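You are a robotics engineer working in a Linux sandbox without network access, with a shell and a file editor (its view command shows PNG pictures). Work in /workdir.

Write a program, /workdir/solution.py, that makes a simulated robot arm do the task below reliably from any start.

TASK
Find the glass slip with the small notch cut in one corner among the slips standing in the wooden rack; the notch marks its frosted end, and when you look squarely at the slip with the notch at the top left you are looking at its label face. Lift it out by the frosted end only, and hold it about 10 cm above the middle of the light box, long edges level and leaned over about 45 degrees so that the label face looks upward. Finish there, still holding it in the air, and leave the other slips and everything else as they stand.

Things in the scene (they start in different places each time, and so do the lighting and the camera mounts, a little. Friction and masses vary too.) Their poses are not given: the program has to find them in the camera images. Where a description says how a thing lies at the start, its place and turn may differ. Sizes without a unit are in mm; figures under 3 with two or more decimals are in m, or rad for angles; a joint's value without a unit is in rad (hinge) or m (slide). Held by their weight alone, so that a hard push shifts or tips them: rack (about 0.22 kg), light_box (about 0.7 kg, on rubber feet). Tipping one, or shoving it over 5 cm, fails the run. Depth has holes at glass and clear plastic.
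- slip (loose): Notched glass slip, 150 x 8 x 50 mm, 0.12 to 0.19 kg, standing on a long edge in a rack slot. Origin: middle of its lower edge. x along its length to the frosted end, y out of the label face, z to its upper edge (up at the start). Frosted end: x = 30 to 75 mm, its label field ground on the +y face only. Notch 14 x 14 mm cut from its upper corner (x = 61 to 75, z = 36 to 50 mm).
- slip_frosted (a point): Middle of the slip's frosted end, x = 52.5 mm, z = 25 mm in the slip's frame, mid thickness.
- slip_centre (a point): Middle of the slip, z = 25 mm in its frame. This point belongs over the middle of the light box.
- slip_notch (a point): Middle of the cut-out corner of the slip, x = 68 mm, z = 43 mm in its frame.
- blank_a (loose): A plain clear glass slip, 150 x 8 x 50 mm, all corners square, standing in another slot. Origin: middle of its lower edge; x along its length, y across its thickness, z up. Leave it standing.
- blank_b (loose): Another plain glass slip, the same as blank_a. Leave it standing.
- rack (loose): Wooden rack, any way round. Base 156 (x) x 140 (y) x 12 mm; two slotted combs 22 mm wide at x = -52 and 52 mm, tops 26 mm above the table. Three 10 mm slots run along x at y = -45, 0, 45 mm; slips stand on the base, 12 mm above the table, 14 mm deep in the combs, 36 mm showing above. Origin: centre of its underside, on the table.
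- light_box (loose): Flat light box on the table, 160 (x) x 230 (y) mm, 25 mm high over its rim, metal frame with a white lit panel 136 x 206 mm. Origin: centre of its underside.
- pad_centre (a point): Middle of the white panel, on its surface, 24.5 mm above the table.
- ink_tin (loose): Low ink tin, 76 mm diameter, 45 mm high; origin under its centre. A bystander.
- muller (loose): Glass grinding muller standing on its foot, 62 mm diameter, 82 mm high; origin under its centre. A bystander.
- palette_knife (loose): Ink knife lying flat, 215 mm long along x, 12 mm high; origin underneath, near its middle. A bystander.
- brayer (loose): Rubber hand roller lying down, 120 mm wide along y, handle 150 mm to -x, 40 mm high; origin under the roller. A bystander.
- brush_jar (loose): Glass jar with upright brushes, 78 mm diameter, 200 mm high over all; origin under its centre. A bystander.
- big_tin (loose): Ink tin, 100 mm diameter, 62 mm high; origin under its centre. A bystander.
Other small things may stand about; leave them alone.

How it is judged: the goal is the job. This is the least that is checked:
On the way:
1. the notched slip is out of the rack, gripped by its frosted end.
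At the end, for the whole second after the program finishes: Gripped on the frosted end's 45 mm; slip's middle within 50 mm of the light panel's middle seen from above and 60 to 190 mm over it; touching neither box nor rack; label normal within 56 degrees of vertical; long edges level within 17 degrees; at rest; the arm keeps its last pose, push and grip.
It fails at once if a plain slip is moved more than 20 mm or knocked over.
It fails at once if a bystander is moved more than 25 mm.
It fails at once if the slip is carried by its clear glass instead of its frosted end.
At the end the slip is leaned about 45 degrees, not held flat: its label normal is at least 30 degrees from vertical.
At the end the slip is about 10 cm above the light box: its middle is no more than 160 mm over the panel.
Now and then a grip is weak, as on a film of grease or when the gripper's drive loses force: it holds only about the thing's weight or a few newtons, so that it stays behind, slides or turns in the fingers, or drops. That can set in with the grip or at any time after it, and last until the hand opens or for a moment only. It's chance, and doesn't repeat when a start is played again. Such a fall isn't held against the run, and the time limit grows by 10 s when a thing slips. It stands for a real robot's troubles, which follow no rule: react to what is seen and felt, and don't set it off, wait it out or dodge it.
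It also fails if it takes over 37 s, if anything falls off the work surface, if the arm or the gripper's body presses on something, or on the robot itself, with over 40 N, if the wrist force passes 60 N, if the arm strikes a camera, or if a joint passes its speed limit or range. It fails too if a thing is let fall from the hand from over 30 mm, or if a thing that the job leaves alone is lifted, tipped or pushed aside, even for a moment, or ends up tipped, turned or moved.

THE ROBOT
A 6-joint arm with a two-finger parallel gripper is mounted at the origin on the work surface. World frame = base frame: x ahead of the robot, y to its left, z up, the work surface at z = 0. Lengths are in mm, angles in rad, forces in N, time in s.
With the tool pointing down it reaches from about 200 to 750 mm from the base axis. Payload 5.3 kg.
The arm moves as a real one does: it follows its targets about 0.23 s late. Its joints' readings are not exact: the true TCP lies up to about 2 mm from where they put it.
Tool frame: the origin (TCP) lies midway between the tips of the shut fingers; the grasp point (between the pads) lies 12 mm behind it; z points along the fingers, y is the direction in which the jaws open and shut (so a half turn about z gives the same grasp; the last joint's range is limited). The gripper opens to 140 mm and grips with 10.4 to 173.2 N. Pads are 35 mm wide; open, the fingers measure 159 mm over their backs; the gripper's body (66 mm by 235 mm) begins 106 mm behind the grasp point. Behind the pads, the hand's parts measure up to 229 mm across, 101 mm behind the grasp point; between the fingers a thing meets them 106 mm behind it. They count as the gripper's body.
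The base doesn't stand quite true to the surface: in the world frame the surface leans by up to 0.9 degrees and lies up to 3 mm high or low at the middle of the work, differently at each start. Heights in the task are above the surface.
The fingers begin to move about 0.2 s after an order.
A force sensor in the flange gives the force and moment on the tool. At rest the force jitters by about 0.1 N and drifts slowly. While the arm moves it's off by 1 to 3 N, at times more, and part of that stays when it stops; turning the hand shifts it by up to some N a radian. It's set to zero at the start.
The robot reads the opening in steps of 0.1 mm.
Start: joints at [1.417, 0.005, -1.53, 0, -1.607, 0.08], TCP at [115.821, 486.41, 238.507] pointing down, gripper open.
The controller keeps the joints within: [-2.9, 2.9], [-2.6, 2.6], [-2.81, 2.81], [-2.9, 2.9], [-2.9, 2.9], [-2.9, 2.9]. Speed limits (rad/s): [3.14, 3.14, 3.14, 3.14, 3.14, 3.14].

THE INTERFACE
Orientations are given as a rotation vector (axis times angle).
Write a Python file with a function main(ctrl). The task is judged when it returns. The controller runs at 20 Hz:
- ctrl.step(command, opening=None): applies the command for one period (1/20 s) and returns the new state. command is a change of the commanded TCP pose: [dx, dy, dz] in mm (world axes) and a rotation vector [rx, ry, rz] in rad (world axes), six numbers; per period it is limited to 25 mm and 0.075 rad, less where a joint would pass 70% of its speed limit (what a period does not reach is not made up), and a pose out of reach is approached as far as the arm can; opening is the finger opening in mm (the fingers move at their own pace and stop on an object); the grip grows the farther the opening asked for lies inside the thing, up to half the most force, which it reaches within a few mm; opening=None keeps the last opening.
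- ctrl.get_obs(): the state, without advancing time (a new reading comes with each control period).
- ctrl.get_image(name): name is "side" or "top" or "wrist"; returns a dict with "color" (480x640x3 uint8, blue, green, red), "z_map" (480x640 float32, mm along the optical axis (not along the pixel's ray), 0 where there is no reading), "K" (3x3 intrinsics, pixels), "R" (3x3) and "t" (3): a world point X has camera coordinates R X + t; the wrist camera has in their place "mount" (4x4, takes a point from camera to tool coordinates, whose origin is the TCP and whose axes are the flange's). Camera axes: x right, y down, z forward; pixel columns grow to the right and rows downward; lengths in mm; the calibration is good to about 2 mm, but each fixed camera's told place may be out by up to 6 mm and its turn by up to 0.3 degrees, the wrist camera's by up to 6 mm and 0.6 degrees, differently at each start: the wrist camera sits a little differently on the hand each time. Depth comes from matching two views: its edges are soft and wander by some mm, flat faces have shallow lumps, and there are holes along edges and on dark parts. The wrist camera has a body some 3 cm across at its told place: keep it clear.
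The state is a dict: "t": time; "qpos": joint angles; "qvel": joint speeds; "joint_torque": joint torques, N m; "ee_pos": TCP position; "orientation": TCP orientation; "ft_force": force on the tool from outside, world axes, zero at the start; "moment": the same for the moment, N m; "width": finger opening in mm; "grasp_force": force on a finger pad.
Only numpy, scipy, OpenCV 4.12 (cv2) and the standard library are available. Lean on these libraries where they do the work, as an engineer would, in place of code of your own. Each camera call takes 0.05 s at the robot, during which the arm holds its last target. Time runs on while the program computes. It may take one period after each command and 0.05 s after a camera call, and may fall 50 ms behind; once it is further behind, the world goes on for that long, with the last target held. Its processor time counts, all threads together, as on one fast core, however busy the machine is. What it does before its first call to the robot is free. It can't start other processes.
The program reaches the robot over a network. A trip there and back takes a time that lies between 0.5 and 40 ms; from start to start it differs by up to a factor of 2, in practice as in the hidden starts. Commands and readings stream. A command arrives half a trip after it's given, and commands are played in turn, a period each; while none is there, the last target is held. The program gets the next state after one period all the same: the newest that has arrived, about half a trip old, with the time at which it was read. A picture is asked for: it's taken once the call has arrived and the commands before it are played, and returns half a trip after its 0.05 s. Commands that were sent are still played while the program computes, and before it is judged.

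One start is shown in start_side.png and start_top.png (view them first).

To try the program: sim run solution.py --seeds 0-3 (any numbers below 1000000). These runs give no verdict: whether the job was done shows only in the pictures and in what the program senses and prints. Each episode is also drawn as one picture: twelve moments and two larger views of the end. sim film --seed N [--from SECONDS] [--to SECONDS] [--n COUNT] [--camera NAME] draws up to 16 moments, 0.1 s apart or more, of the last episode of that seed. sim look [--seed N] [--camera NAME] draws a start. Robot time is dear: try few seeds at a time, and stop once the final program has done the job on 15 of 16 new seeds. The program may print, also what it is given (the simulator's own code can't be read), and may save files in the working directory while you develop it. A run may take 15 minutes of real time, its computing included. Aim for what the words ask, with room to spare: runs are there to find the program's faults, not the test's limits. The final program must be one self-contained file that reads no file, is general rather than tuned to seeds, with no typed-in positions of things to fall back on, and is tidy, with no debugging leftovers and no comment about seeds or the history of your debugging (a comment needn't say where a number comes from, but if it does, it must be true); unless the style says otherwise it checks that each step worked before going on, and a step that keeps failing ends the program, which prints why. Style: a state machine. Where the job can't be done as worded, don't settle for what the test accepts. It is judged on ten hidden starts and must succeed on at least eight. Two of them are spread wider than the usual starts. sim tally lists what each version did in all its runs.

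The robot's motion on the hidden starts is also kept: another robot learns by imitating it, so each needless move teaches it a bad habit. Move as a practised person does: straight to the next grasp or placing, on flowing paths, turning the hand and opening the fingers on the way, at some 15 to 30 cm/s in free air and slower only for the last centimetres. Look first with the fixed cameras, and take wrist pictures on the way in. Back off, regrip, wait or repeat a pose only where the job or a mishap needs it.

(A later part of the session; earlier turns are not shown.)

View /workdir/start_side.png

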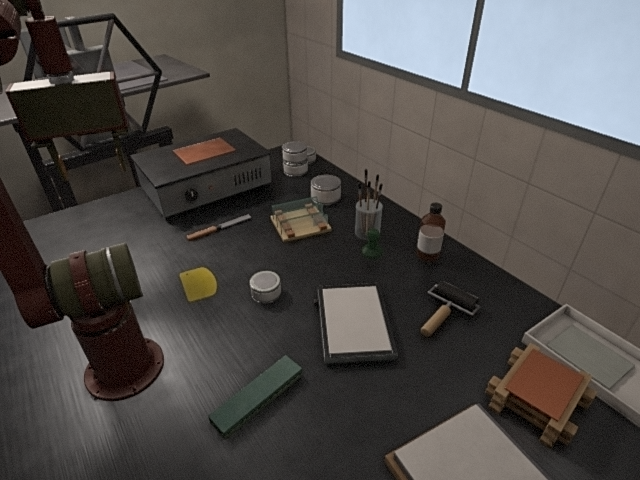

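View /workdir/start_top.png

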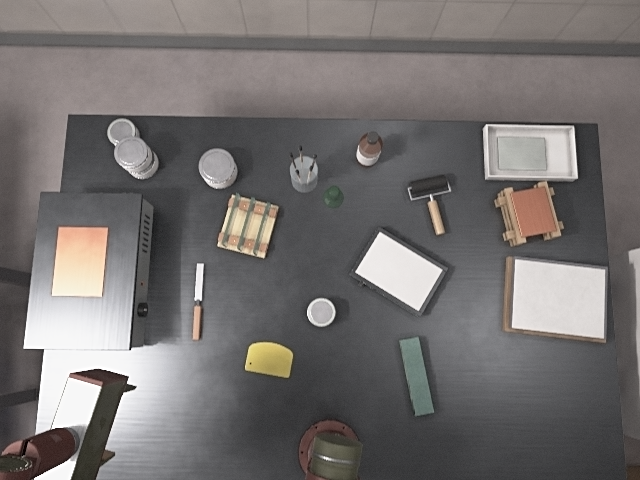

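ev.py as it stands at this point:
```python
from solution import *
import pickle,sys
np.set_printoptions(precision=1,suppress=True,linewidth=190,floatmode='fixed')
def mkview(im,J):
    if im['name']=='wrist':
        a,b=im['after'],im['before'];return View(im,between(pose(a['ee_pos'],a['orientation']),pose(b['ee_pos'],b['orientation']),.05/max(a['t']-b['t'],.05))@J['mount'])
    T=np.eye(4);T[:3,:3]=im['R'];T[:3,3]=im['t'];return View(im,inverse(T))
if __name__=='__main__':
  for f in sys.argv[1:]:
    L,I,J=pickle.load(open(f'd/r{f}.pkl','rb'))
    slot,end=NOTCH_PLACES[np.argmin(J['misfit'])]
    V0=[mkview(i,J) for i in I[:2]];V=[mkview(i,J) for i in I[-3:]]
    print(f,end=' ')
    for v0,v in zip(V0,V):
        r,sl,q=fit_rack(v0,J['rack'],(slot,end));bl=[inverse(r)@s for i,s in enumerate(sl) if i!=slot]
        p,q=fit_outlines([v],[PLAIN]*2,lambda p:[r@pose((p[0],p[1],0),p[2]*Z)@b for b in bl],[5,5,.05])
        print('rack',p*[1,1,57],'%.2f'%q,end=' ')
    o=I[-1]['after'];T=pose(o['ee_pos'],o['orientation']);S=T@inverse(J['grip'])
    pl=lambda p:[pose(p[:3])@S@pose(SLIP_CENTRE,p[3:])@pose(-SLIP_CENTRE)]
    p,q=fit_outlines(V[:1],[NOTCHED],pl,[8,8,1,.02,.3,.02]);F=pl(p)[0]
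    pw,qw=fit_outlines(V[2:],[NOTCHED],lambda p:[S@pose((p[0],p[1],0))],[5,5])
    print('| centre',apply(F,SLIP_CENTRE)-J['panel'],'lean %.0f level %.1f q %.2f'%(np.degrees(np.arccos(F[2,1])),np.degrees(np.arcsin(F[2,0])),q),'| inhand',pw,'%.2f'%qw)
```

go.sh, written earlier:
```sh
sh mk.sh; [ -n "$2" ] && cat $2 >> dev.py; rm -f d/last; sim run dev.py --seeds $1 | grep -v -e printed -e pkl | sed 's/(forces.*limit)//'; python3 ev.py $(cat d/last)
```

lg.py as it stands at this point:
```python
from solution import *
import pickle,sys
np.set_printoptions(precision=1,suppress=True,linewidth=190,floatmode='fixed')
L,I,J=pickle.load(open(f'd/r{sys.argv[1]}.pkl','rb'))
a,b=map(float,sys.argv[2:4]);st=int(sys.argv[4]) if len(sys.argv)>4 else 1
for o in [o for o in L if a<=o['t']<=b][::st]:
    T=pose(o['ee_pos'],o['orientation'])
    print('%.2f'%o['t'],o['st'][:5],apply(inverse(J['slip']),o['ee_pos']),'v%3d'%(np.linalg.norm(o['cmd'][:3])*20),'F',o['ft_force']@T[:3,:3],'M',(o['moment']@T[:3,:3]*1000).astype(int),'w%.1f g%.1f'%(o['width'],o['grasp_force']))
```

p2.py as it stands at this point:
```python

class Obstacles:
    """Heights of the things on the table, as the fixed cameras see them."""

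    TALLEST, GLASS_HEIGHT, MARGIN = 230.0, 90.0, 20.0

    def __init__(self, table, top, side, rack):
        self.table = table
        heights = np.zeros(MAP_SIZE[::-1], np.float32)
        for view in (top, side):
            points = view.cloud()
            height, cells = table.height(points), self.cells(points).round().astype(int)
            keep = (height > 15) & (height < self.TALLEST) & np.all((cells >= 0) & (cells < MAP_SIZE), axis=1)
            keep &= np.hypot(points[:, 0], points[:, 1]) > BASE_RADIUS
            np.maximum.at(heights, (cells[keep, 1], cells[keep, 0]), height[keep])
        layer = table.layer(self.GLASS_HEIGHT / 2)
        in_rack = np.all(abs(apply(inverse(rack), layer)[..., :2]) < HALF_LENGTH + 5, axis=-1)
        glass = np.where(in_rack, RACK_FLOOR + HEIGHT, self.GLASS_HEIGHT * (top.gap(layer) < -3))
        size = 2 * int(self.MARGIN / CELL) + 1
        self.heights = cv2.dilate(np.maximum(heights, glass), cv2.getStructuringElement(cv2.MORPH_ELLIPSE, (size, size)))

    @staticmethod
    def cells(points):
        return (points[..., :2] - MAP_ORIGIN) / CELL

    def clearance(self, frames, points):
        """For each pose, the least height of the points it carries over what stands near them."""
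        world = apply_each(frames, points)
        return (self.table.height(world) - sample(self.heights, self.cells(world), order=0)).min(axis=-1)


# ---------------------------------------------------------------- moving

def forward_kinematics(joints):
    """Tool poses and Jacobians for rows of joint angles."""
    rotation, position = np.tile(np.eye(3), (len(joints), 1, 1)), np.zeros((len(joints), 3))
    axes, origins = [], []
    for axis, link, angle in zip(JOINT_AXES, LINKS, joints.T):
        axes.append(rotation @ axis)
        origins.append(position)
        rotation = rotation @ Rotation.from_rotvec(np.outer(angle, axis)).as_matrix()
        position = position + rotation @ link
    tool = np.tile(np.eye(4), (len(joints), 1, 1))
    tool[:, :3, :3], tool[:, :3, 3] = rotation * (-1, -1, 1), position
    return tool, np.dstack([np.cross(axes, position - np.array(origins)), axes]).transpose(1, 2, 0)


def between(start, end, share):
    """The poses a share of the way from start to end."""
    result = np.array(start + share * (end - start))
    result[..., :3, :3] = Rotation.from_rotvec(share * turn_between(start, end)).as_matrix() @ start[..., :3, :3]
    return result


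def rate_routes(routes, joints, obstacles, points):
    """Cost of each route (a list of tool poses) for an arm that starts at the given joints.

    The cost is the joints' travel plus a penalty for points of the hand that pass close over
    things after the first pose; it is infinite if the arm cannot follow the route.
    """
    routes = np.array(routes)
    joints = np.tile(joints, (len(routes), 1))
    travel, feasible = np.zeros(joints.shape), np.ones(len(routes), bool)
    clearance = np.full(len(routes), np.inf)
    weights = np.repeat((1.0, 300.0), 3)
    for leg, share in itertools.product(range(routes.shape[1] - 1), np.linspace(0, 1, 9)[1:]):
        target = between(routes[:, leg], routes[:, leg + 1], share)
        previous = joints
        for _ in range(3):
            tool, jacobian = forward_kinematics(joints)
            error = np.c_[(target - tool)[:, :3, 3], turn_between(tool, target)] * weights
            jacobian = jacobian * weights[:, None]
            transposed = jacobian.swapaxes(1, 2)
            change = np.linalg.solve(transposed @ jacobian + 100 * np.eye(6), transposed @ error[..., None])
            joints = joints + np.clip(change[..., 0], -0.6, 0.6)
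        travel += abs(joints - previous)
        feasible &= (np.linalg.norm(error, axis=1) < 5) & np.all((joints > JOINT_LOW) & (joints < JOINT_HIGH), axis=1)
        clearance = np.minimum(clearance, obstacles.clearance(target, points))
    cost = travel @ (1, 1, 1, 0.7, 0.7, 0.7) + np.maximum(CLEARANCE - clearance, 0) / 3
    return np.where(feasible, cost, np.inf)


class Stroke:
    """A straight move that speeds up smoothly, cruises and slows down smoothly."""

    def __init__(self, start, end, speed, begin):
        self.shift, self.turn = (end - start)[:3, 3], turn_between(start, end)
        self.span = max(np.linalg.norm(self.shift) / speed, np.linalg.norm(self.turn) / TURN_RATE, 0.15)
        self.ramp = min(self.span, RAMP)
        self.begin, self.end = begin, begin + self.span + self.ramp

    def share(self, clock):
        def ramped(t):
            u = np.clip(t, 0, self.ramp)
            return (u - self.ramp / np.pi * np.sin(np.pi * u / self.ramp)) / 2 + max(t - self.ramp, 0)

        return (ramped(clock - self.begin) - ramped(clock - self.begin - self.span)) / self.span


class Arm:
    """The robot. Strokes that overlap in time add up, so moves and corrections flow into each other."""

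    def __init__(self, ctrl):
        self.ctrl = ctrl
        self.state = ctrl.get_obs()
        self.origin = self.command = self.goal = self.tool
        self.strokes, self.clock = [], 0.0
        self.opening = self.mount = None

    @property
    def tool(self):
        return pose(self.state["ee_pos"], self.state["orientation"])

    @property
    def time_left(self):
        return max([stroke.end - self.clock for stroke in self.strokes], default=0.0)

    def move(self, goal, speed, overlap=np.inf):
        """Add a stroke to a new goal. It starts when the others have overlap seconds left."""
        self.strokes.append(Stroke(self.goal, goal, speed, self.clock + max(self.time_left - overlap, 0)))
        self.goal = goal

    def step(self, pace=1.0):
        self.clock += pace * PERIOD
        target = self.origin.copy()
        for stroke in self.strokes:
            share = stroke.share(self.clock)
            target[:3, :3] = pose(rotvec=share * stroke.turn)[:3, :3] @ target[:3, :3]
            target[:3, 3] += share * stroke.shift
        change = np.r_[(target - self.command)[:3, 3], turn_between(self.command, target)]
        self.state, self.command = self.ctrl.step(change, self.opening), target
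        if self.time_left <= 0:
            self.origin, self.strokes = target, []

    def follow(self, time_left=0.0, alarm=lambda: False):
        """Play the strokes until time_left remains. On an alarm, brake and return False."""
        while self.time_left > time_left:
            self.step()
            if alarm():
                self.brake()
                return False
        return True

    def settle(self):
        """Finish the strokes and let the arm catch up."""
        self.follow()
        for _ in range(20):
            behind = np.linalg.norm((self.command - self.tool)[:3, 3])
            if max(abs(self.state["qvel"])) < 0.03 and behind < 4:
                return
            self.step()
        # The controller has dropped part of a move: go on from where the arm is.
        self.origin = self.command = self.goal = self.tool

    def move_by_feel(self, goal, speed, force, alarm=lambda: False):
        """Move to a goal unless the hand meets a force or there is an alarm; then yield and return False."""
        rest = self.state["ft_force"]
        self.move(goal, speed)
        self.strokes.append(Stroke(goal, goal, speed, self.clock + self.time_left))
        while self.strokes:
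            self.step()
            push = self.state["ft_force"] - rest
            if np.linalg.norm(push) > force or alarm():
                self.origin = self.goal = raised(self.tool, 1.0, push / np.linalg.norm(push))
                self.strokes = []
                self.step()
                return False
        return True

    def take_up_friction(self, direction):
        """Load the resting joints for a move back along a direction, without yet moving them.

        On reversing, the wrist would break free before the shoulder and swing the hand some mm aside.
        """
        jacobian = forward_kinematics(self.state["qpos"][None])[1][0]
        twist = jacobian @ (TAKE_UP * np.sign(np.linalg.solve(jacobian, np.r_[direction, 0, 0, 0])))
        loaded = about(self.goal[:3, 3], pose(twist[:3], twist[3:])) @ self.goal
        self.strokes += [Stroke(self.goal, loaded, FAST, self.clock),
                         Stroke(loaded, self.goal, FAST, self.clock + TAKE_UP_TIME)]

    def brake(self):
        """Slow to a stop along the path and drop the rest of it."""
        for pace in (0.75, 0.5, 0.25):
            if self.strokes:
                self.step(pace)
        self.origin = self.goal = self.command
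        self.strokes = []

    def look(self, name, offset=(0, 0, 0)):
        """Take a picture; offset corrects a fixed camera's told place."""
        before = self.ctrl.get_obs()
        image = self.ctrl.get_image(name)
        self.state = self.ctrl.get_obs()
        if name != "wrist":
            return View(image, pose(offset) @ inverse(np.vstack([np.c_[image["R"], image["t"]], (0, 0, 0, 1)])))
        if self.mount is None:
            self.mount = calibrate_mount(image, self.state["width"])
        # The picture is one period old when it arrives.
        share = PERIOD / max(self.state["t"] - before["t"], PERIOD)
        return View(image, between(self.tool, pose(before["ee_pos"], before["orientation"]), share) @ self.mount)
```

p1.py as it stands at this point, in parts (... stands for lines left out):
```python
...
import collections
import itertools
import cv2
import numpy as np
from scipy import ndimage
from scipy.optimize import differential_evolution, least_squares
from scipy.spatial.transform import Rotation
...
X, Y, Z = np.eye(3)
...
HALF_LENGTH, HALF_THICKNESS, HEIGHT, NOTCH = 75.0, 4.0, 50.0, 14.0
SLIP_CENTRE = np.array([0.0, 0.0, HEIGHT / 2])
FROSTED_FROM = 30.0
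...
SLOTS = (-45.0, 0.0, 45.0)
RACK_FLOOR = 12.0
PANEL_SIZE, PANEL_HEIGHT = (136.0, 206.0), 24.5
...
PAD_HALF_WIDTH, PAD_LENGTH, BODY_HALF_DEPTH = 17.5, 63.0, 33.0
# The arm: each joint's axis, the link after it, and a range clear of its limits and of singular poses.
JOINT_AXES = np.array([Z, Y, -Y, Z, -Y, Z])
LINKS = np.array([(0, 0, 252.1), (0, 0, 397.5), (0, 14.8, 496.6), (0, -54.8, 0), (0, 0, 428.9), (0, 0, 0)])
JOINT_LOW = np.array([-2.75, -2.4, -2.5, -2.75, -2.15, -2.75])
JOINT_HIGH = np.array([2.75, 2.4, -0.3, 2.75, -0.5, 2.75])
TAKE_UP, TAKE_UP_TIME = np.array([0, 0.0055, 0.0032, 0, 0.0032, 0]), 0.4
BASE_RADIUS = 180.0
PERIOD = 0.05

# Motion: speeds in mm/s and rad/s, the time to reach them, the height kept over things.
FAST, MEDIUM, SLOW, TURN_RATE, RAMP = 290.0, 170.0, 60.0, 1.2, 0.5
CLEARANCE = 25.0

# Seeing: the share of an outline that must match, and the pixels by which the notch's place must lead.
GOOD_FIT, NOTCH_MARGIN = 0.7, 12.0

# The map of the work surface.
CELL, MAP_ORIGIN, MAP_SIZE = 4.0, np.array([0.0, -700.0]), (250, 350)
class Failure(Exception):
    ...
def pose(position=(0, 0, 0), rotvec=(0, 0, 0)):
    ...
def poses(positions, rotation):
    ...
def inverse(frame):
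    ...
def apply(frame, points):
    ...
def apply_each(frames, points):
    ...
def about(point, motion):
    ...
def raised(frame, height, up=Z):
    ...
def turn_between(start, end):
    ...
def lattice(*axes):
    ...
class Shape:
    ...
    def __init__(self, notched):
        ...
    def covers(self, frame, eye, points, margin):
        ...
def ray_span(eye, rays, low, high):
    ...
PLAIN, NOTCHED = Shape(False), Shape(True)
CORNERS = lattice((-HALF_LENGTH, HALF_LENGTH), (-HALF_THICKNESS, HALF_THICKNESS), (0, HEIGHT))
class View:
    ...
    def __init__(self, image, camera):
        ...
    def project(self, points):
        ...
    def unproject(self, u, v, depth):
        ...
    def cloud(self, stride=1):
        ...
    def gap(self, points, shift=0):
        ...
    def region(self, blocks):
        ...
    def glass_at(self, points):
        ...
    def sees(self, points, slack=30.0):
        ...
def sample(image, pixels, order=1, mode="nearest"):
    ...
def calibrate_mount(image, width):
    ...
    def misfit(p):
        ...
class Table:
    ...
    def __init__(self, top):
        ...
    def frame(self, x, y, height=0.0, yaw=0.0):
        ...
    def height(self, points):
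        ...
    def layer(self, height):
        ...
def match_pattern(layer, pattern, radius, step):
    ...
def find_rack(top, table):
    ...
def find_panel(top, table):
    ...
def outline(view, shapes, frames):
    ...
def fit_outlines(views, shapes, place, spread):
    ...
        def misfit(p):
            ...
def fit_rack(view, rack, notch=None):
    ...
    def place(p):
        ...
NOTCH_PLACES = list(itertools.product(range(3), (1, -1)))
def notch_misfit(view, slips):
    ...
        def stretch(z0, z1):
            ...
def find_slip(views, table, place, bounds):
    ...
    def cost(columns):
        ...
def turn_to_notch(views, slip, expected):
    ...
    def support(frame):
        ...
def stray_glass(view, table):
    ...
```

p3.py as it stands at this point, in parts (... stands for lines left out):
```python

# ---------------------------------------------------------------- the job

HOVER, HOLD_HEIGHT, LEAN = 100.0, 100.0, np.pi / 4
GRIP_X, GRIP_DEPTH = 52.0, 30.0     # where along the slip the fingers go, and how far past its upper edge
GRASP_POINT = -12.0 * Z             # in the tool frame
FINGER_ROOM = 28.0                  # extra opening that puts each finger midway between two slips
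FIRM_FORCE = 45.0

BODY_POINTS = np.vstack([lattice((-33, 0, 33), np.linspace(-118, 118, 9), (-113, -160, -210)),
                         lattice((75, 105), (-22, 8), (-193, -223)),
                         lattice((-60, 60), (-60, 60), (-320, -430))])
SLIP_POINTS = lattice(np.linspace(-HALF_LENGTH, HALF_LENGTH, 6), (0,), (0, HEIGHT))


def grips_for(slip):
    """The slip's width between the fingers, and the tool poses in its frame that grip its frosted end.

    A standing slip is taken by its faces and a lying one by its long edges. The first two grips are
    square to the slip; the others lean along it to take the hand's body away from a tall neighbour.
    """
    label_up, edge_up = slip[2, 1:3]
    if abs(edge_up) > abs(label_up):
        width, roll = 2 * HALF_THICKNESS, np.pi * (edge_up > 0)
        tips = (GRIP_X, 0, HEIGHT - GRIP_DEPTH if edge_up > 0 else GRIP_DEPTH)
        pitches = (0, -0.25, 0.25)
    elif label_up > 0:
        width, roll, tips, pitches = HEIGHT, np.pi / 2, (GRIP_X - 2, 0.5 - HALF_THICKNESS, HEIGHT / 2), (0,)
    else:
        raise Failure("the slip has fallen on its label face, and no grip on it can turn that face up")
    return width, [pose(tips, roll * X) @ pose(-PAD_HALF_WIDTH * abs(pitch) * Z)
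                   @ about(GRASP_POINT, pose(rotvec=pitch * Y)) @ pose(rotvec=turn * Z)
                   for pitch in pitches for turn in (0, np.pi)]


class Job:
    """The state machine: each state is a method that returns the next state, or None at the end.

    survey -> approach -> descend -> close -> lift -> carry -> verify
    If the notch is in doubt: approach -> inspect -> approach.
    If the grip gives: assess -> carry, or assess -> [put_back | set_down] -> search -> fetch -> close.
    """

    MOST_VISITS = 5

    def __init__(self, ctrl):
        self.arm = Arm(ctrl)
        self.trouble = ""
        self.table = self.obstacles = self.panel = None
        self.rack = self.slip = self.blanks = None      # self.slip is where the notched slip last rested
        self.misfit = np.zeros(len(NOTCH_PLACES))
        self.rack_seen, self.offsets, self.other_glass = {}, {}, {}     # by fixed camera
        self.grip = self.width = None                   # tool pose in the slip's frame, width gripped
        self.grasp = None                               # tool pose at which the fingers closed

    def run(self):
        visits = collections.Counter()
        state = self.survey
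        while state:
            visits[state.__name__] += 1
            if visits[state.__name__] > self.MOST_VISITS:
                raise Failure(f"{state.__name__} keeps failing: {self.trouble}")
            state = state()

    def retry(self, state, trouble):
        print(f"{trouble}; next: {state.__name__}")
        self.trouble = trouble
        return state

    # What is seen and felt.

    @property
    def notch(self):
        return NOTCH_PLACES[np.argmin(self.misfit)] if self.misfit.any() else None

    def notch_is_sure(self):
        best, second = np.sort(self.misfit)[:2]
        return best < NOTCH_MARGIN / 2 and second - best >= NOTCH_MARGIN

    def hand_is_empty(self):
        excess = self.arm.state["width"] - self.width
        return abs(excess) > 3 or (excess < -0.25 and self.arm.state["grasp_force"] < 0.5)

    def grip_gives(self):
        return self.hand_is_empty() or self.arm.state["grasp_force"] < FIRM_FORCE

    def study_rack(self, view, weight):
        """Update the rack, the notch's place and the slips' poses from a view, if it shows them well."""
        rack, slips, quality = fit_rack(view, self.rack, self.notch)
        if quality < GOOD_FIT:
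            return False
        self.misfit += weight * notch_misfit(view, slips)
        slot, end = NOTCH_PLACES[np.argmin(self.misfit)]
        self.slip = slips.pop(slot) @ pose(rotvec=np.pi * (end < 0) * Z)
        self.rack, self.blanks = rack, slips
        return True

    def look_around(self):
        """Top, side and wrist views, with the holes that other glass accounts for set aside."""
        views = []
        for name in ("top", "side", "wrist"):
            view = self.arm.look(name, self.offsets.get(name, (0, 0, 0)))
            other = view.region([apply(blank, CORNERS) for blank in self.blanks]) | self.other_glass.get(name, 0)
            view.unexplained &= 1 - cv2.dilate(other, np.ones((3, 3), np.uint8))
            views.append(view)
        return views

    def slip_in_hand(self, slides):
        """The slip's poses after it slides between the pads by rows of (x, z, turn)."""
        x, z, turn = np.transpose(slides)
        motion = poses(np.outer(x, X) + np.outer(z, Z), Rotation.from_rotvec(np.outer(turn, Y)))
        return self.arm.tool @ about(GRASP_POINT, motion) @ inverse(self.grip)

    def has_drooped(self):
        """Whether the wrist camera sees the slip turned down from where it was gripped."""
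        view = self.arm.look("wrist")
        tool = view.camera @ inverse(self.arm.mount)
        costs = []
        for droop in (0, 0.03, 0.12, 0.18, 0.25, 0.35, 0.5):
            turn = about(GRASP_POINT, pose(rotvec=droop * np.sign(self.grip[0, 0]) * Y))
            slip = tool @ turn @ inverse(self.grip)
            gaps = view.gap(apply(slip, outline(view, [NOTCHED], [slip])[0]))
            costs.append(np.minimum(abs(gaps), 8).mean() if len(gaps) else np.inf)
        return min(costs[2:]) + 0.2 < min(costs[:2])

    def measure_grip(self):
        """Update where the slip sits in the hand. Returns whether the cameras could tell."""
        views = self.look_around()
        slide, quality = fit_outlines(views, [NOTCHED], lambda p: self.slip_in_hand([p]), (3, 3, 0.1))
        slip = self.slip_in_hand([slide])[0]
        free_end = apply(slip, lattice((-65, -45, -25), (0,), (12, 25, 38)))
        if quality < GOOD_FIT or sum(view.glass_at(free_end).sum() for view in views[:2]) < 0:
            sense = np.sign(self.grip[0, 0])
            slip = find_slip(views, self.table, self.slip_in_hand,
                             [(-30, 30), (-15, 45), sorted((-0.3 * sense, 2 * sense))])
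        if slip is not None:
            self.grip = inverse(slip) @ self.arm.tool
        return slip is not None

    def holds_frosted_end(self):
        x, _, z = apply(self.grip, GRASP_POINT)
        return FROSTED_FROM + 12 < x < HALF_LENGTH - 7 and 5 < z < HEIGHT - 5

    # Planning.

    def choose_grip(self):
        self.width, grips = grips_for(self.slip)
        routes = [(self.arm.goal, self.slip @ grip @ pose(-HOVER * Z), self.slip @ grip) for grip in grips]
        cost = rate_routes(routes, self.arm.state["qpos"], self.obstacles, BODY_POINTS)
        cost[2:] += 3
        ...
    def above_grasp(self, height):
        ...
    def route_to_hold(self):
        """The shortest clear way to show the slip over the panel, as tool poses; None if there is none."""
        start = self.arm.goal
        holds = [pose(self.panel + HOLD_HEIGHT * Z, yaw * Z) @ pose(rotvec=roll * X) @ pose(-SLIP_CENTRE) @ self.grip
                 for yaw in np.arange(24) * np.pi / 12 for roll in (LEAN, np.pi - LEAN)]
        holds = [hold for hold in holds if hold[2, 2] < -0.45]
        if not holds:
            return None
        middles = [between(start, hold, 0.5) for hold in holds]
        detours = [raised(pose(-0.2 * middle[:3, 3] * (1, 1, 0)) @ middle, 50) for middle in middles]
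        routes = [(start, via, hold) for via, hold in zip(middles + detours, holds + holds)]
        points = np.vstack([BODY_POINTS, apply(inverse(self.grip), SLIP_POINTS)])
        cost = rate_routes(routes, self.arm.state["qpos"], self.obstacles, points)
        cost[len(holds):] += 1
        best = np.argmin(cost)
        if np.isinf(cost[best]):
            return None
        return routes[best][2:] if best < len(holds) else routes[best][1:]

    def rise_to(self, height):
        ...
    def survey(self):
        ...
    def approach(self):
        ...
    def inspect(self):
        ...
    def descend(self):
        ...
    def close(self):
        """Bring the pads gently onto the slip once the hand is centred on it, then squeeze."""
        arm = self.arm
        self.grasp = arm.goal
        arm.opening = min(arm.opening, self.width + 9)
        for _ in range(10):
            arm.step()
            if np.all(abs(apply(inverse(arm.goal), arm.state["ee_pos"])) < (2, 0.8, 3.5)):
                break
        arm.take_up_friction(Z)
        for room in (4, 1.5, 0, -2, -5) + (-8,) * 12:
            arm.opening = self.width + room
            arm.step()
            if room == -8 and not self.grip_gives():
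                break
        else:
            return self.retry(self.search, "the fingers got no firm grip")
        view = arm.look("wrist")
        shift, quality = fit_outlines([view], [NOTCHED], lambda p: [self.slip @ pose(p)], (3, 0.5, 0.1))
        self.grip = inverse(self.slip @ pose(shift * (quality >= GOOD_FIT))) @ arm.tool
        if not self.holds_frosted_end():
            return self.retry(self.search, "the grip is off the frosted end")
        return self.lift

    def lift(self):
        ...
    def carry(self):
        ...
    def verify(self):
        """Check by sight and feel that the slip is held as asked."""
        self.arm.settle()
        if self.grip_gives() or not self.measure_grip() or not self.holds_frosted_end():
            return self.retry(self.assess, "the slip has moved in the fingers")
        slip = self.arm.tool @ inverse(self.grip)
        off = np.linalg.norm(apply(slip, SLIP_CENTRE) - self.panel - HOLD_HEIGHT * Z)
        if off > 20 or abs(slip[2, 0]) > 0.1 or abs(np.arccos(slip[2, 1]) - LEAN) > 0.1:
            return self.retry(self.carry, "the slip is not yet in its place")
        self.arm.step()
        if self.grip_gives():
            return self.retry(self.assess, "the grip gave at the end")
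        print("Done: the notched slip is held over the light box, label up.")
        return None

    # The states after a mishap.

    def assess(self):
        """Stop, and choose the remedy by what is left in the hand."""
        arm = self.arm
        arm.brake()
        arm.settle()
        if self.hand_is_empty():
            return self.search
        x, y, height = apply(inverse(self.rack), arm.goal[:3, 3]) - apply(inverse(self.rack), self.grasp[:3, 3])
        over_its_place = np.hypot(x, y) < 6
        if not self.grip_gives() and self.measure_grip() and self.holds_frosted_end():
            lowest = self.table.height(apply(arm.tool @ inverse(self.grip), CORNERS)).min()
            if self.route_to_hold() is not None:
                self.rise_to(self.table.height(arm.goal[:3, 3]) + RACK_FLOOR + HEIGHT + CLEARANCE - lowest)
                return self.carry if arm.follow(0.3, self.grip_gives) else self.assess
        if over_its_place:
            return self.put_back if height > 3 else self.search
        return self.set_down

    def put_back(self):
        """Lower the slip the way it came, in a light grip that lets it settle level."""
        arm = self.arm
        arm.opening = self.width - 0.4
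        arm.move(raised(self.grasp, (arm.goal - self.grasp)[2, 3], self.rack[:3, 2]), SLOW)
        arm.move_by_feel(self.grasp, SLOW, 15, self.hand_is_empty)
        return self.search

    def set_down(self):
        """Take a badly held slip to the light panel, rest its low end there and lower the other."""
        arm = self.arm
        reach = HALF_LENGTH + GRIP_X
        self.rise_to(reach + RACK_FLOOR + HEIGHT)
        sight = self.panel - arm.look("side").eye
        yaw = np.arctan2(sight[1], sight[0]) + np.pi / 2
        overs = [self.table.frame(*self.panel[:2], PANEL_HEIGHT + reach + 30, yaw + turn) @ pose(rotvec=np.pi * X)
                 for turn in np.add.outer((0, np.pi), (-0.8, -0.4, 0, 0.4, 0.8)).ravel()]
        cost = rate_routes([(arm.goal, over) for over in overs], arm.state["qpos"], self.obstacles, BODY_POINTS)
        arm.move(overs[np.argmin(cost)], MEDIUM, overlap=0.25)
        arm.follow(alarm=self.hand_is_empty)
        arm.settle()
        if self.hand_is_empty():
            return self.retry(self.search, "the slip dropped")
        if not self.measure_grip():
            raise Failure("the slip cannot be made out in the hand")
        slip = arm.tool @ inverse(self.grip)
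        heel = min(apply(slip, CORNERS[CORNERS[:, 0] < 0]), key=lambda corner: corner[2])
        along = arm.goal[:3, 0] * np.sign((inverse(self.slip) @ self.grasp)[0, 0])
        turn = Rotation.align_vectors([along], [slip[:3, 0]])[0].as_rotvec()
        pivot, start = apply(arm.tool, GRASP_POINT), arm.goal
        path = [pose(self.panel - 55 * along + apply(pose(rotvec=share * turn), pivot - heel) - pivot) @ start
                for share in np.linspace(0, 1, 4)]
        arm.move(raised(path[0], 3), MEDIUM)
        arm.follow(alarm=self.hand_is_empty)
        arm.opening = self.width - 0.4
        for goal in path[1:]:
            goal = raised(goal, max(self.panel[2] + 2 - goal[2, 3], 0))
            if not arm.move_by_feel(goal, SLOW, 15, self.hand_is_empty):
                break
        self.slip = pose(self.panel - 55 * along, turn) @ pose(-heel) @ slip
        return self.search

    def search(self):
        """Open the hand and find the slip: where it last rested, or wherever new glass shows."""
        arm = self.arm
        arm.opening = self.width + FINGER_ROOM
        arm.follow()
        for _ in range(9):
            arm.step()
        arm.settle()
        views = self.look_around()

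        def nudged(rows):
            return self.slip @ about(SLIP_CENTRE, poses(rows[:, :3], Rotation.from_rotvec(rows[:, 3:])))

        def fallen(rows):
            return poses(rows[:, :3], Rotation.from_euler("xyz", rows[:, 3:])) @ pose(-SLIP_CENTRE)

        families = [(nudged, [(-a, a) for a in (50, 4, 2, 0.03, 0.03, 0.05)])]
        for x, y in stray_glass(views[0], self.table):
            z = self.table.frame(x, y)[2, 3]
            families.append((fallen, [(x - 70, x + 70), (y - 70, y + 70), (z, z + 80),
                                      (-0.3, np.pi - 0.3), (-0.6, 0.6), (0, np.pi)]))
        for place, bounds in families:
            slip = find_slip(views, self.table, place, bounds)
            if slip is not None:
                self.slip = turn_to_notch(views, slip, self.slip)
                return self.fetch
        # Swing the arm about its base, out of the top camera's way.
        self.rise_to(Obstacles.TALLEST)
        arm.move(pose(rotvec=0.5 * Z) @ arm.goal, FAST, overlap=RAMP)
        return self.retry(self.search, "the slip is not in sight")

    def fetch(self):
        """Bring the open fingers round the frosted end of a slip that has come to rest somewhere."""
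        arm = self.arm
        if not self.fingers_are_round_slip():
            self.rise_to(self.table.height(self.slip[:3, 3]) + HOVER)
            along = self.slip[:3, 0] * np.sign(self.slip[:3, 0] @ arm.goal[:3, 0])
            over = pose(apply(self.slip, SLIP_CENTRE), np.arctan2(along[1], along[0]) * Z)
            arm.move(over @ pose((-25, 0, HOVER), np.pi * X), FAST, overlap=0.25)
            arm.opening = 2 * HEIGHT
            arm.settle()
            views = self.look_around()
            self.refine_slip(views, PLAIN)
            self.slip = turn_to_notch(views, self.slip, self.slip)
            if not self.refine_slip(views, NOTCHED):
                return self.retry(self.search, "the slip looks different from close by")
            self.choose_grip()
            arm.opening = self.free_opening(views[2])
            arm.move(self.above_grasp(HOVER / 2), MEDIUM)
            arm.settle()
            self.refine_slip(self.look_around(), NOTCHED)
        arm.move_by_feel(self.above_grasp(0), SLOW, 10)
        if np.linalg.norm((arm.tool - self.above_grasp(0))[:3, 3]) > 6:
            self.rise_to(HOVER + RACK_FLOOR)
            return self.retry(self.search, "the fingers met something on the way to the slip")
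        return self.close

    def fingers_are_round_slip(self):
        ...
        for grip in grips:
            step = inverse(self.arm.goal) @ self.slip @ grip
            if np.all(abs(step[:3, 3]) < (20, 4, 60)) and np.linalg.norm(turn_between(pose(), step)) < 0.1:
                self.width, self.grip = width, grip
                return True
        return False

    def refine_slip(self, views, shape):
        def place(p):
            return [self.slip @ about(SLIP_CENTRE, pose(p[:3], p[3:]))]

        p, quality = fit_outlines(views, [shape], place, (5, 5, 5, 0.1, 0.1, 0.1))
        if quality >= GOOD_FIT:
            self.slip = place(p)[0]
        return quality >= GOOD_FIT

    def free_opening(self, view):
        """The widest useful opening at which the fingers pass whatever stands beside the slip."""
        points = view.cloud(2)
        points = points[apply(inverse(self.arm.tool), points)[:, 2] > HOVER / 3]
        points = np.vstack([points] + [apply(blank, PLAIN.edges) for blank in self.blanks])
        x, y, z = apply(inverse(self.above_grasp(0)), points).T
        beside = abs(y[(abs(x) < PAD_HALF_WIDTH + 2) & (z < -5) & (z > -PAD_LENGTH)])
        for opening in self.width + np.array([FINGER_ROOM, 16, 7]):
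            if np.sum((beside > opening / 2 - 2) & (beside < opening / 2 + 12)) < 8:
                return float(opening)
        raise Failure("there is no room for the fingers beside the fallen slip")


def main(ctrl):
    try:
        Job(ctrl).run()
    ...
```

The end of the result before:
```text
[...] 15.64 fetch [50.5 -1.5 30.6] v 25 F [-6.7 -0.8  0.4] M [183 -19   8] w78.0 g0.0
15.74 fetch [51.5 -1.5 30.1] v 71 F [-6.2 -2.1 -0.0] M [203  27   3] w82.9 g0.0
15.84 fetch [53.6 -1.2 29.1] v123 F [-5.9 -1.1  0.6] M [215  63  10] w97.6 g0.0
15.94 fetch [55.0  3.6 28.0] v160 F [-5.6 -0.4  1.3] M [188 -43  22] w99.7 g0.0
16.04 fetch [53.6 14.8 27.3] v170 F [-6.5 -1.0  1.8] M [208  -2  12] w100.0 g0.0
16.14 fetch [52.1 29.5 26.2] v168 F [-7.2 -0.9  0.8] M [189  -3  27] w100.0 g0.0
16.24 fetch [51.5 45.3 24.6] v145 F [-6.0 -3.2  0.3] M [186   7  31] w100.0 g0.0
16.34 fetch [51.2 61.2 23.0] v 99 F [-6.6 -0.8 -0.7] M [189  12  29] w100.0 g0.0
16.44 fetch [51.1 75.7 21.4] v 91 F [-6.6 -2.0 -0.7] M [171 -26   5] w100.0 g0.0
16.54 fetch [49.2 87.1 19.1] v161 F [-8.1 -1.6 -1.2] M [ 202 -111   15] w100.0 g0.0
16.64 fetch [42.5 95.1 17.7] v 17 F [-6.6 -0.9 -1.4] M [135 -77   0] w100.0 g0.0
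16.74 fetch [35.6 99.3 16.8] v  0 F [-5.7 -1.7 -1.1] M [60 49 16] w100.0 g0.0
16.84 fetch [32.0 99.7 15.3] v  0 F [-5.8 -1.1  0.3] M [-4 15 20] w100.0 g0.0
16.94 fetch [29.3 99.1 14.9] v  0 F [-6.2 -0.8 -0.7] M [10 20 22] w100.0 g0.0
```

```bash
cd /workdir; cat > t3.py <<'E'
from ev import *
L,I,J=pickle.load(open(f'd/r{sys.argv[1]}.pkl','rb'))
W=[i for i in I if i['name']=='wrist' and float(sys.argv[2])<i['after']['t']][:6]
out=[]
for im in W:
    v=mkview(im,J);c=im['color'].copy();cv2.putText(c,'%s %.1f'%(im['st'],im['after']['t']),(5,20),0,.7,(0,255,255),2)
    for p in v.project(apply(J['slip'],NOTCHED.edges))[0]:cv2.circle(c,tuple(p.round().astype(int)),1,(0,0,255),-1)
    P=apply(inverse(J['slip']),v.cloud());print(im['st'],[np.median(P[(abs(P[:,0]-x)<12)&(abs(P[:,2]-z)<4)&(abs(P[:,1])<30),1]).round(1) for x in(50,-50) for z in(-8,58)])
    out.append(c)
out+=[out[0]*0]*6
cv2.imwrite('m.png',np.vstack([np.hstack(out[:3]),np.hstack(out[3:6])]));print(J['slip']*[100,100,100,1],J['panel'])
E
python3 t3.py 57046 8 2>/dev/null
```

View /workdir/m.png

```text
search [np.float64(-9.6), np.float64(-3.5), np.float64(-11.5), np.float64(-5.0)]
fetch [np.float64(-9.5), np.float64(-2.7), np.float64(-9.9), np.float64(-3.2)]
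fetch [np.float64(-9.4), np.float64(-2.7), np.float64(-10.0), np.float64(-3.6)]
close [np.float64(-8.8), np.float64(nan), np.float64(-9.8), np.float64(-3.2)]
search [np.float64(3.5), np.float64(-2.5), np.float64(-9.8), np.float64(-3.3)]
fetch [np.float64(-9.4), np.float64(-2.9), np.float64(-10.0), np.float64(-3.3)]
[[-99.5  -0.4 -10.2 467.7]
 [-10.2   9.8  99.0 123.1]
 [  0.6  99.5  -9.8  36.2]
 [  0.0   0.0   0.0   1.0]] [471.1 143.3  30.3]
```

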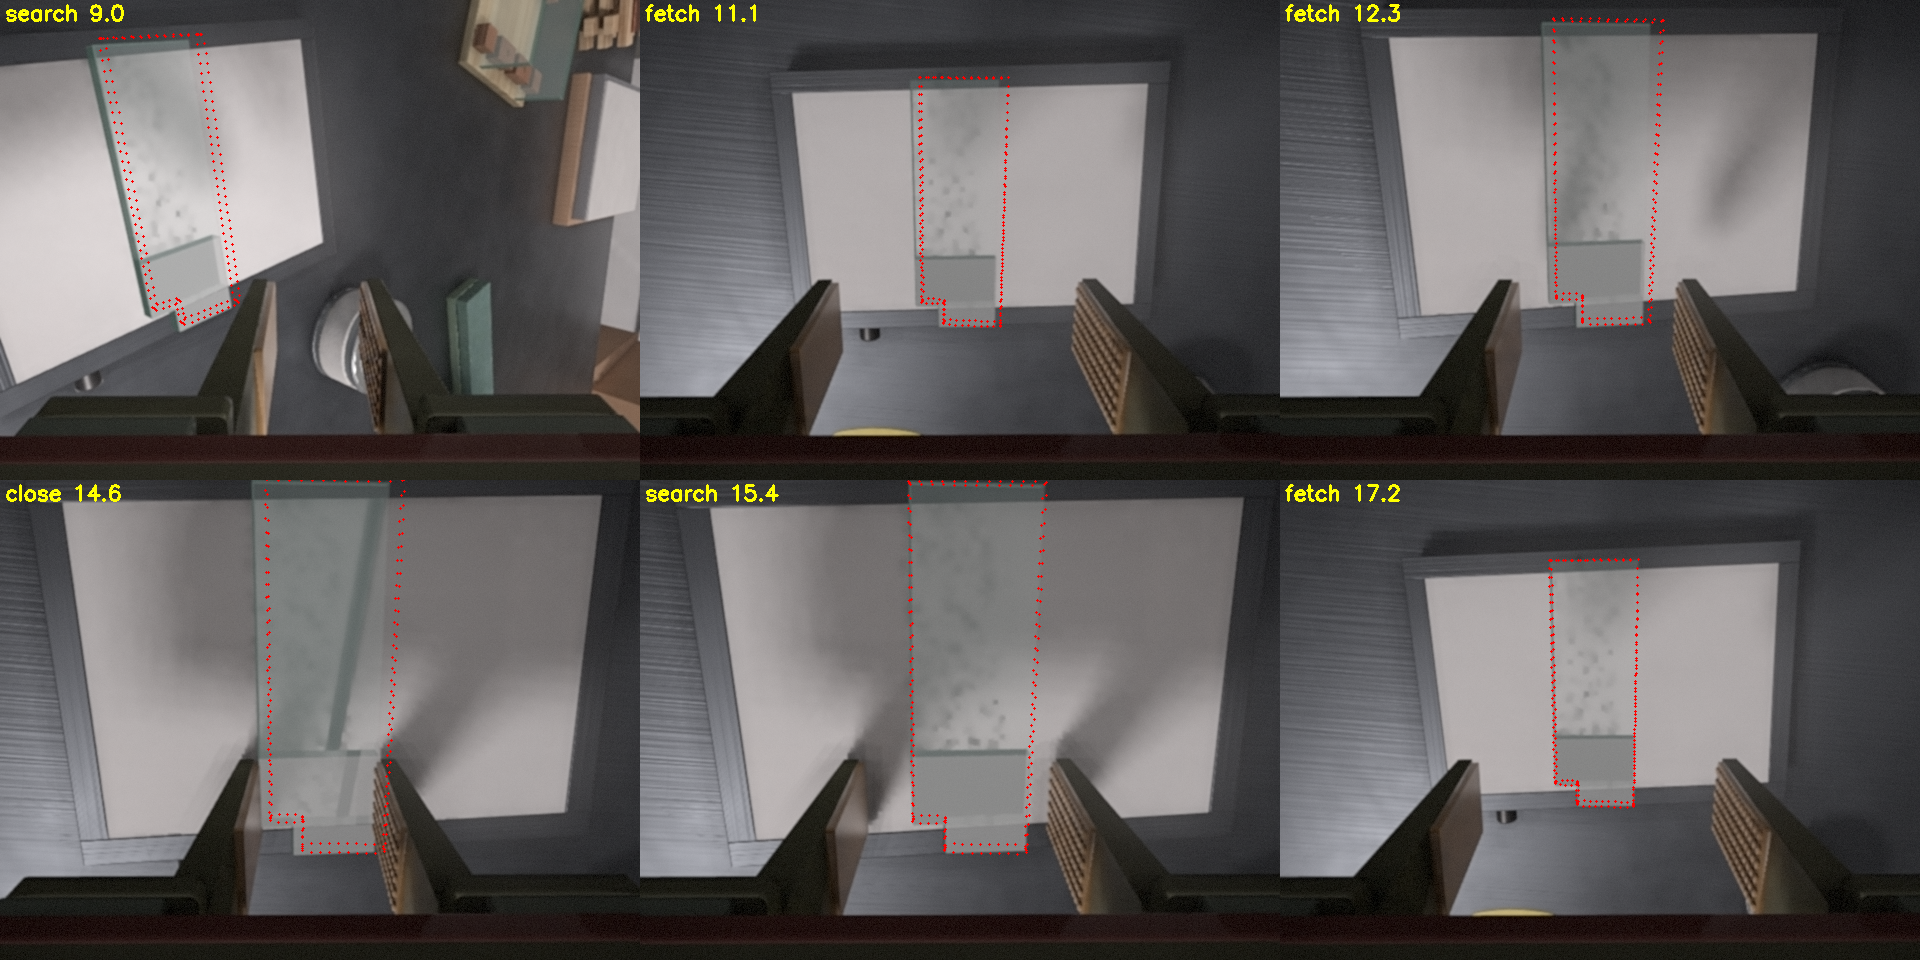

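```bash
cd /workdir; python3 - <<'E'
s=open('p2.py').read()
a=s.index("    def move_by_feel");b=s.index("    def take_up")
s=s[:a]+'''    def move_by_feel(self, goals, speed, force, alarm=lambda: False):
        """Move through some goals, but stop on an alarm, and yield if the hand meets a force."""
        rest = self.state["ft_force"]
        for goal in goals:
            self.move(goal, speed, overlap=self.strokes[-1].ramp if self.strokes else 0)
        for _ in range(int((self.time_left + LAG) / PERIOD) + 1):
            self.step()
            push = self.state["ft_force"] - rest
            if np.linalg.norm(push) > force or alarm():
                self.origin = self.goal = pose(push / YIELD_STIFFNESS) @ self.tool
                self.strokes = []
                self.step()
                return

'''+s[b:]
open('p2.py','w').write(s)
s=open('p1.py').read()
s=s.replace("PERIOD = 0.05\n","PERIOD, LAG = 0.05, 0.25\nYIELD_STIFFNESS = 10.0    # N per mm\n")
open('p1.py','w').write(s)

s=open('p3.py').read()
s=s.replace("hold[2, 2] < -0.45","hold[2, 2] < -0.55")
s=s.replace('''closed

    def run''','''closed
        self.mishaps = 0                                # since the fingers closed

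    def run''').replace("        self.grasp = arm.goal\n","        self.grasp, self.mishaps = arm.goal, 0\n")
s=s.replace('self.retry(self.carry, "the slip is not yet in its place")','self.retry(self.assess, "the slip is not in its place")')
a=s.index("    def assess");b=s.index("    def search")
s=s[:a]+'''    def assess(self):
        """Stop, and choose the remedy by what is left in the hand."""
        arm = self.arm
        self.mishaps += 1
        arm.brake()
        arm.settle()
        if self.hand_is_empty():
            return self.search
        if not self.grip_gives() and self.measure_grip() and self.grip_will_do():
            lowest = self.table.height(apply(arm.tool @ inverse(self.grip), CORNERS)).min()
            self.rise_to(self.table.height(arm.goal[:3, 3]) + RACK_FLOOR + HEIGHT + CLEARANCE - lowest)
            return self.carry if arm.follow(0.2, self.grip_gives) else self.assess
        x, y, height = (arm.goal - self.grasp)[:3, 3]
        if np.hypot(x, y) > 6:
            return self.set_down
        return self.put_back if height > 3 else self.search

    def put_back(self):
        """Lower the slip the way it came, in a light grip that lets it settle level."""
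        arm = self.arm
        arm.opening = self.width - LIGHT_SQUEEZE
        above = raised(self.grasp, (arm.goal - self.grasp)[2, 3], self.rack[:3, 2])
        arm.move_by_feel([above, self.grasp], SLOW, 10, self.hand_is_empty)
        if (arm.tool - self.grasp)[2, 3] > GRIP_DEPTH and not self.hand_is_empty():
            arm.opening = self.width - FIRM_SQUEEZE
            return self.retry(self.set_down, "the slip does not go back")
        return self.search

    def set_down(self):
        """Take a badly held slip to the light panel, rest its low end there and lower the other."""
        arm = self.arm
        reach = HALF_LENGTH + GRIP_X
        sense = np.sign((inverse(self.slip) @ self.grasp)[0, 0])
        self.rise_to(reach + RACK_FLOOR + HEIGHT)
        # Leaned, the slip wedges between the pads, shows to the top camera, and would fall label up.
        lean = pose(rotvec=0.5 * sense * X)
        overs = [self.table.frame(*self.panel[:2], PANEL_HEIGHT + reach + 25, yaw) @ pose(rotvec=np.pi * X) @ lean
                 for yaw in np.arange(16) * np.pi / 8]
        cost = rate_routes([(arm.goal, over) for over in overs], arm.state["qpos"], self.obstacles, BODY_POINTS)
        arm.move(overs[np.argmin(cost)], FAST, overlap=0.25)
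        arm.follow(alarm=self.hand_is_empty)
        arm.settle()
        measured = not self.hand_is_empty() and self.measure_grip()
        if self.hand_is_empty():
            return self.retry(self.search, "the slip dropped")
        if not measured:
            return self.retry(self.set_down, "the slip cannot be made out in the hand")
        if self.grip_will_do():
            return self.carry
        upright = arm.goal @ inverse(lean)
        slip, pivot, along = upright @ inverse(self.grip), apply(upright, GRASP_POINT), sense * upright[:3, 0]
        heel = min(apply(slip, CORNERS[CORNERS[:, 0] < 0]), key=lambda corner: corner @ (Z - along))
        turn = Rotation.align_vectors([along], [slip[:3, 0]])[0].as_rotvec()
        lowering = [pose(self.panel - 55 * along, share * turn) @ pose(-heel) for share in np.linspace(0, 1, 5)]
        path = [pose(apply(motion, pivot) - pivot) @ upright for motion in lowering]
        path = [raised(goal, max(self.panel[2] + 2 - goal[2, 3], 0)) for goal in path]
        arm.move(raised(path[0], 10), MEDIUM)
        arm.follow(alarm=self.hand_is_empty)
        arm.opening = self.width - LIGHT_SQUEEZE
        arm.move_by_feel(path, SLOW, 15, self.hand_is_empty)
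        self.slip = lowering[-1] @ slip
        return self.search

'''+s[b:]
s=s.replace('''    # Planning.
''','''    def grip_will_do(self):
        """Whether a grip that gave once is firm again and still fit for the job."""
        return (self.mishaps < 2 and not self.grip_gives() and self.holds_frosted_end()
                and self.route_to_hold() is not None)

    # Planning.
''')
s=s.replace("FIRM_FORCE = 45.0\n","LIGHT_SQUEEZE, FIRM_SQUEEZE = 0.4, 8.0\nFIRM_FORCE = 45.0\n").replace("(-8,) * 12","(-FIRM_SQUEEZE,) * 12").replace("room == -8","room == -FIRM_SQUEEZE")
s=s.replace('''        arm.move_by_feel(self.above_grasp(0), SLOW, 10)
''','''        if self.width < HEIGHT:
            arm.move_by_feel([self.above_grasp(0)], SLOW, 10)
        else:
            # A lying slip is thin: feel for the surface it lies on.
            arm.move_by_feel([self.above_grasp(3)], SLOW, 10)
            arm.move_by_feel([arm.goal @ pose(6 * Z)], CREEP, 3)
''')
a=s.index("    def refine_slip");b=s.index("    def free_opening")
s=s[:a]+'''    def refine_slip(self, views, shape):
        """Refit a resting slip. If it lies flat, the surface under it gives its tilt and height."""
        start, spread = self.slip, (5, 5, 5, 0.1, 0.1, 0.1)
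        points = views[2].cloud(2)
        support = points[np.all(abs(apply(inverse(start), points) - SLIP_CENTRE) < (90, 14, 45), axis=1)]
        if abs(start[2, 1]) > np.cos(0.14) and len(support) > 200:
            centre, normal = apply(start, SLIP_CENTRE), np.sign(start[2, 1]) * start[:3, 1]
            rise = np.median(self.table.height(support)) + HALF_THICKNESS - self.table.height(centre)
            start = about(centre, pose(rise * Z, np.cross(normal, self.rack[:3, 2]))) @ start
            spread = (5, 0.01, 5, 1e-4, 0.1, 1e-4)

        def place(p):
            return [start @ about(SLIP_CENTRE, pose(p[:3], p[3:]))]

        p, quality = fit_outlines(views, [shape], place, spread)
        if quality >= GOOD_FIT:
            self.slip = place(p)[0]
        return quality >= GOOD_FIT

'''+s[b:]
open('p3.py','w').write(s)
s=open('p1.py').read()
s=s.replace("FAST, MEDIUM, SLOW, TURN_RATE, RAMP = 290.0, 170.0, 60.0, 1.2, 0.5","FAST, MEDIUM, SLOW, CREEP = 290.0, 170.0, 60.0, 8.0\nTURN_RATE, RAMP = 1.2, 0.5")
open('p1.py','w').write(s)
E
(cat hook.txt; echo "TMAX=28;FAULTS={57046:('carry',1.6,30,8),33826:('carry',0.9,30,8),22402:('carry',0.7,7.93,999),42517:('lift',0.45,7.95,999)}") > h.py; sh go.sh 0-3 h.py; python3 lg.py 57046 13.4 16 2
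```

```text
seed 0: ran (14.97 s, 0.65 s of it while the program computed)
  peaks : {'wrist_N': 13.15, 'joint_speed': 0.28}
    survey@0.0 q1.00 4 [-7  7] q1.00 4 [-23   6] approach@0.2 q0.90 4 [-134    6] descend@3.6 q0.94 4 [-143    6] close@4.8 q1.00 lift@5.4 the grip gave on lifting; next: assess
    assess@5.7 put_back@5.9 search@6.7 q0.95 q0.96 fetch@7.4 close@8.1 q1.00 lift@8.6 carry@9.3 FAULT ('carry', 0.9, 30, 8) 10.18 the grip gave on the way; next: assess
    assess@10.6 search@11.1 q0.26 q0.30 q0.93 q0.92 fetch@11.7 q0.96 q1.00 Stopped: the slip has fallen on its label face, and no grip on it can turn that face up
    
    end 13.5 q [ 0.07  0.11 -1.68  0.   -1.35 -0.43] w 99.964 f 0.0
seed 1: ran (19.52 s, 0.62 s of it while the program computed)
  peaks : {'wrist_N': 4.88, 'joint_speed': 0.3}
    survey@0.0 q1.00 2 [-3  2] q0.94 2 [-15  20] approach@0.2 q0.95 2 [-128   33] descend@3.6 q0.97 2 [-179   25] close@4.8 q1.00 lift@5.4 carry@6.0 FAULT ('carry', 1.6, 30, 8) 7.67 the grip gave on the way; next: assess
    assess@8.1 search@8.4 q0.63 q0.42 q0.91 q0.92 fetch@9.0 q0.92 q1.00 q1.00 close@15.0 q0.72 lift@15.6 carry@16.2 verify@17.5 q0.94 Done: the notched slip is held over the light box, label up.
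    
    end 18.1 q [ 1.    0.05 -2.04 -0.68 -1.49  0.69] w 49.312000000000005 f 86.6
seed 2: ran (20.47 s, 0.44 s of it while the program computed)
  peaks : {'wrist_N': 6.2, 'joint_speed': 0.5}
    survey@0.0 q1.00 3 [-3  1] q0.97 3 [-18  15] approach@0.2 q0.98 3 [-43  46] descend@3.5 q0.97 3 [-55  47] close@4.7 q1.00 lift@5.3 carry@6.0 FAULT ('carry', 0.7, 7.93, 999) 6.67 the grip gave on the way; next: assess
    assess@7.1 set_down@7.6 q0.37 q0.95 q0.95 search@14.6 q0.91 q0.91 fetch@15.2 close@15.8 q1.00 lift@16.4 carry@17.0 verify@18.3 q0.99 Done: the notched slip is held over the light box, label up.
    
    end 19.0 q [-0.38  0.33 -1.58  0.79 -1.41 -0.32] w 7.638000000000001 f 86.6
seed 3: ran (14.57 s, 0.41 s of it while the program computed)
  peaks : {'wrist_N': 10.63, 'joint_speed': 0.26}
    survey@0.0 q1.00 2 [-6  5] q1.00 2 [-22  12] approach@0.2 q0.90 2 [-142   12] descend@3.3 q0.97 2 [-145   12] close@4.5 q1.00 lift@5.1 FAULT ('lift', 0.45, 7.95, 999) 5.56 carry@5.8 the grip gave on the way; next: assess
    assess@6.0 put_back@6.3 search@8.3 q0.97 q0.97 fetch@8.9 close@9.6 q1.00 lift@10.2 carry@10.8 verify@12.5 q1.00 Done: the notched slip is held over the light box, label up.
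    
    end 13.0 q [-0.24  0.44 -1.44  0.76 -1.51 -0.38] w 7.638000000000001 f 86.6
seed 0 drawn, picture: /workdir/pics/film_37_0.png
seed 1 drawn, picture: /workdir/pics/film_37_1.png
seed 2 drawn, picture: /workdir/pics/film_37_2.png
seed 3 drawn, picture: /workdir/pics/film_37_3.png
4 run
42517 rack [-0.1  0.5  0.3] 1.00 rack [-0.3  0.5 -0.3] 1.00 | centre [-0.5 -4.7 99.5] lean 45 level 1.4 q 1.00 | inhand [-0.0 -0.2] 0.97
33826 rack [ 0.0  0.0 -0.0] 1.00 rack [ 0.1 -0.0 -0.1] 1.00 | centre [  15.4 -185.4   82.5] lean 88 level 4.8 q 0.54 | inhand [-1.3 -9.3] 0.06
57046 rack [-0.0  0.0  0.1] 1.00 rack [-0.0 -0.1 -0.0] 0.92 | centre [ -3.6   8.3 101.1] lean 45 level -0.4 q 1.00 | inhand [ 0.2 -0.1] 0.78
22402 rack [-0.1  0.0  0.1] 1.00 rack [-0.0  0.0  0.0] 0.97 | centre [ 5.9  1.2 99.8] lean 45 level 0.2 q 1.00 | inhand [-0.1  0.0] 0.97
13.40 fetch [49.9  5.7 25.1] v  6 F [-6.2 -0.1 -0.3] M [-26  18  24] w78.0 g0.0
13.50 fetch [49.9  2.8 25.1] v  0 F [-6.4 -1.3 -0.7] M [-25  18   8] w78.0 g0.0
13.60 fetch [49.9  1.2 25.1] v  0 F [-6.1 -0.5 -0.1] M [ 3 14 27] w78.0 g0.0
13.70 fetch [49.8  0.5 25.1] v  0 F [-6.2 -0.9  0.3] M [-15  -1  21] w78.0 g0.0
13.80 fetch [49.8  0.3 25.2] v  0 F [-5.8 -1.0  0.2] M [-9 -8  3] w78.0 g0.0
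13.90 fetch [49.9  0.1 25.5] v  1 F [-6.2 -1.4  0.4] M [  1 -14  25] w78.0 g0.0
14.00 fetch [50.0 -0.0 25.6] v  3 F [-6.1 -1.1  0.3] M [-17  -2  13] w78.0 g0.0
14.10 fetch [50.0 -0.2 25.6] v  5 F [-6.5 -1.4  0.2] M [-9 -3 21] w78.0 g0.0
14.20 fetch [50.0 -0.5 25.6] v  7 F [-5.8 -1.3 -0.1] M [ -9 -17  13] w78.0 g0.0
14.30 fetch [50.0 -0.9 25.6] v  8 F [-6.3 -1.0  0.1] M [-7  0  6] w78.0 g0.0
14.40 fetch [50.0 -1.6 25.6] v  8 F [-6.7 -1.0 -0.1] M [-31   3   0] w78.0 g0.0
14.50 fetch [50.0 -2.3 25.6] v  8 F [-6.9 -1.5  0.7] M [-14 -28  30] w78.0 g0.0
14.60 fetch [50.0 -3.1 25.6] v  7 F [-6.0 -1.4  0.2] M [-1  7 13] w78.0 g0.0
14.70 fetch [50.0 -3.9 25.5] v  5 F [-5.8 -1.1 -0.2] M [-16   6   6] w78.0 g0.0
14.80 fetch [50.0 -4.6 25.6] v  3 F [-6.2 -1.0 -0.1] M [-23  12  12] w78.0 g0.0
14.90 fetch [50.0 -5.2 25.5] v  1 F [-6.3 -1.4 -0.1] M [-20  11  29] w78.0 g0.0
15.00 fetch [50.0 -5.4 25.5] v 31 F [-7.3 -1.4 -4.5] M [-159 -245   54] w78.0 g2.1
15.10 close [50.0 -5.4 25.6] v  2 F [-7.4  0.2 -4.8] M [-487 -171   43] w78.0 g2.1
15.20 close [50.1 -5.4 25.6] v 26 F [-6.5  2.1 -4.2] M [-1021   -13    13] w78.0 g1.9
15.30 close [50.1 -5.4 25.8] v 14 F [-7.0  0.9 -2.8] M [-675   -4   -2] w62.3 g1.4
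15.40 close [50.1 -5.4 25.9] v  0 F [-6.6  1.4 -2.4] M [-703  -74   24] w52.0 g1.4
15.50 close [50.1 -5.4 25.9] v  2 F [-6.2  0.7 -1.4] M [-461    2  -19] w49.3 g86.8
15.66 lift [49.6 -4.4 26.1] v 17 F [-6.9 -1.0  1.9] M [  2 -91  29] w49.3 g86.6
15.76 lift [49.4 -3.8 26.2] v 34 F [-6.9 -1.3  2.0] M [-12 -71  10] w49.3 g86.6
15.86 lift [50.1 -3.5 26.0] v 98 F [-7.4 -1.1  2.2] M [ 11 -83  13] w49.3 g86.6
15.96 lift [51.3 -0.3 25.6] v144 F [-6.9 -0.6  2.7] M [ -10 -111    6] w49.3 g86.6
```

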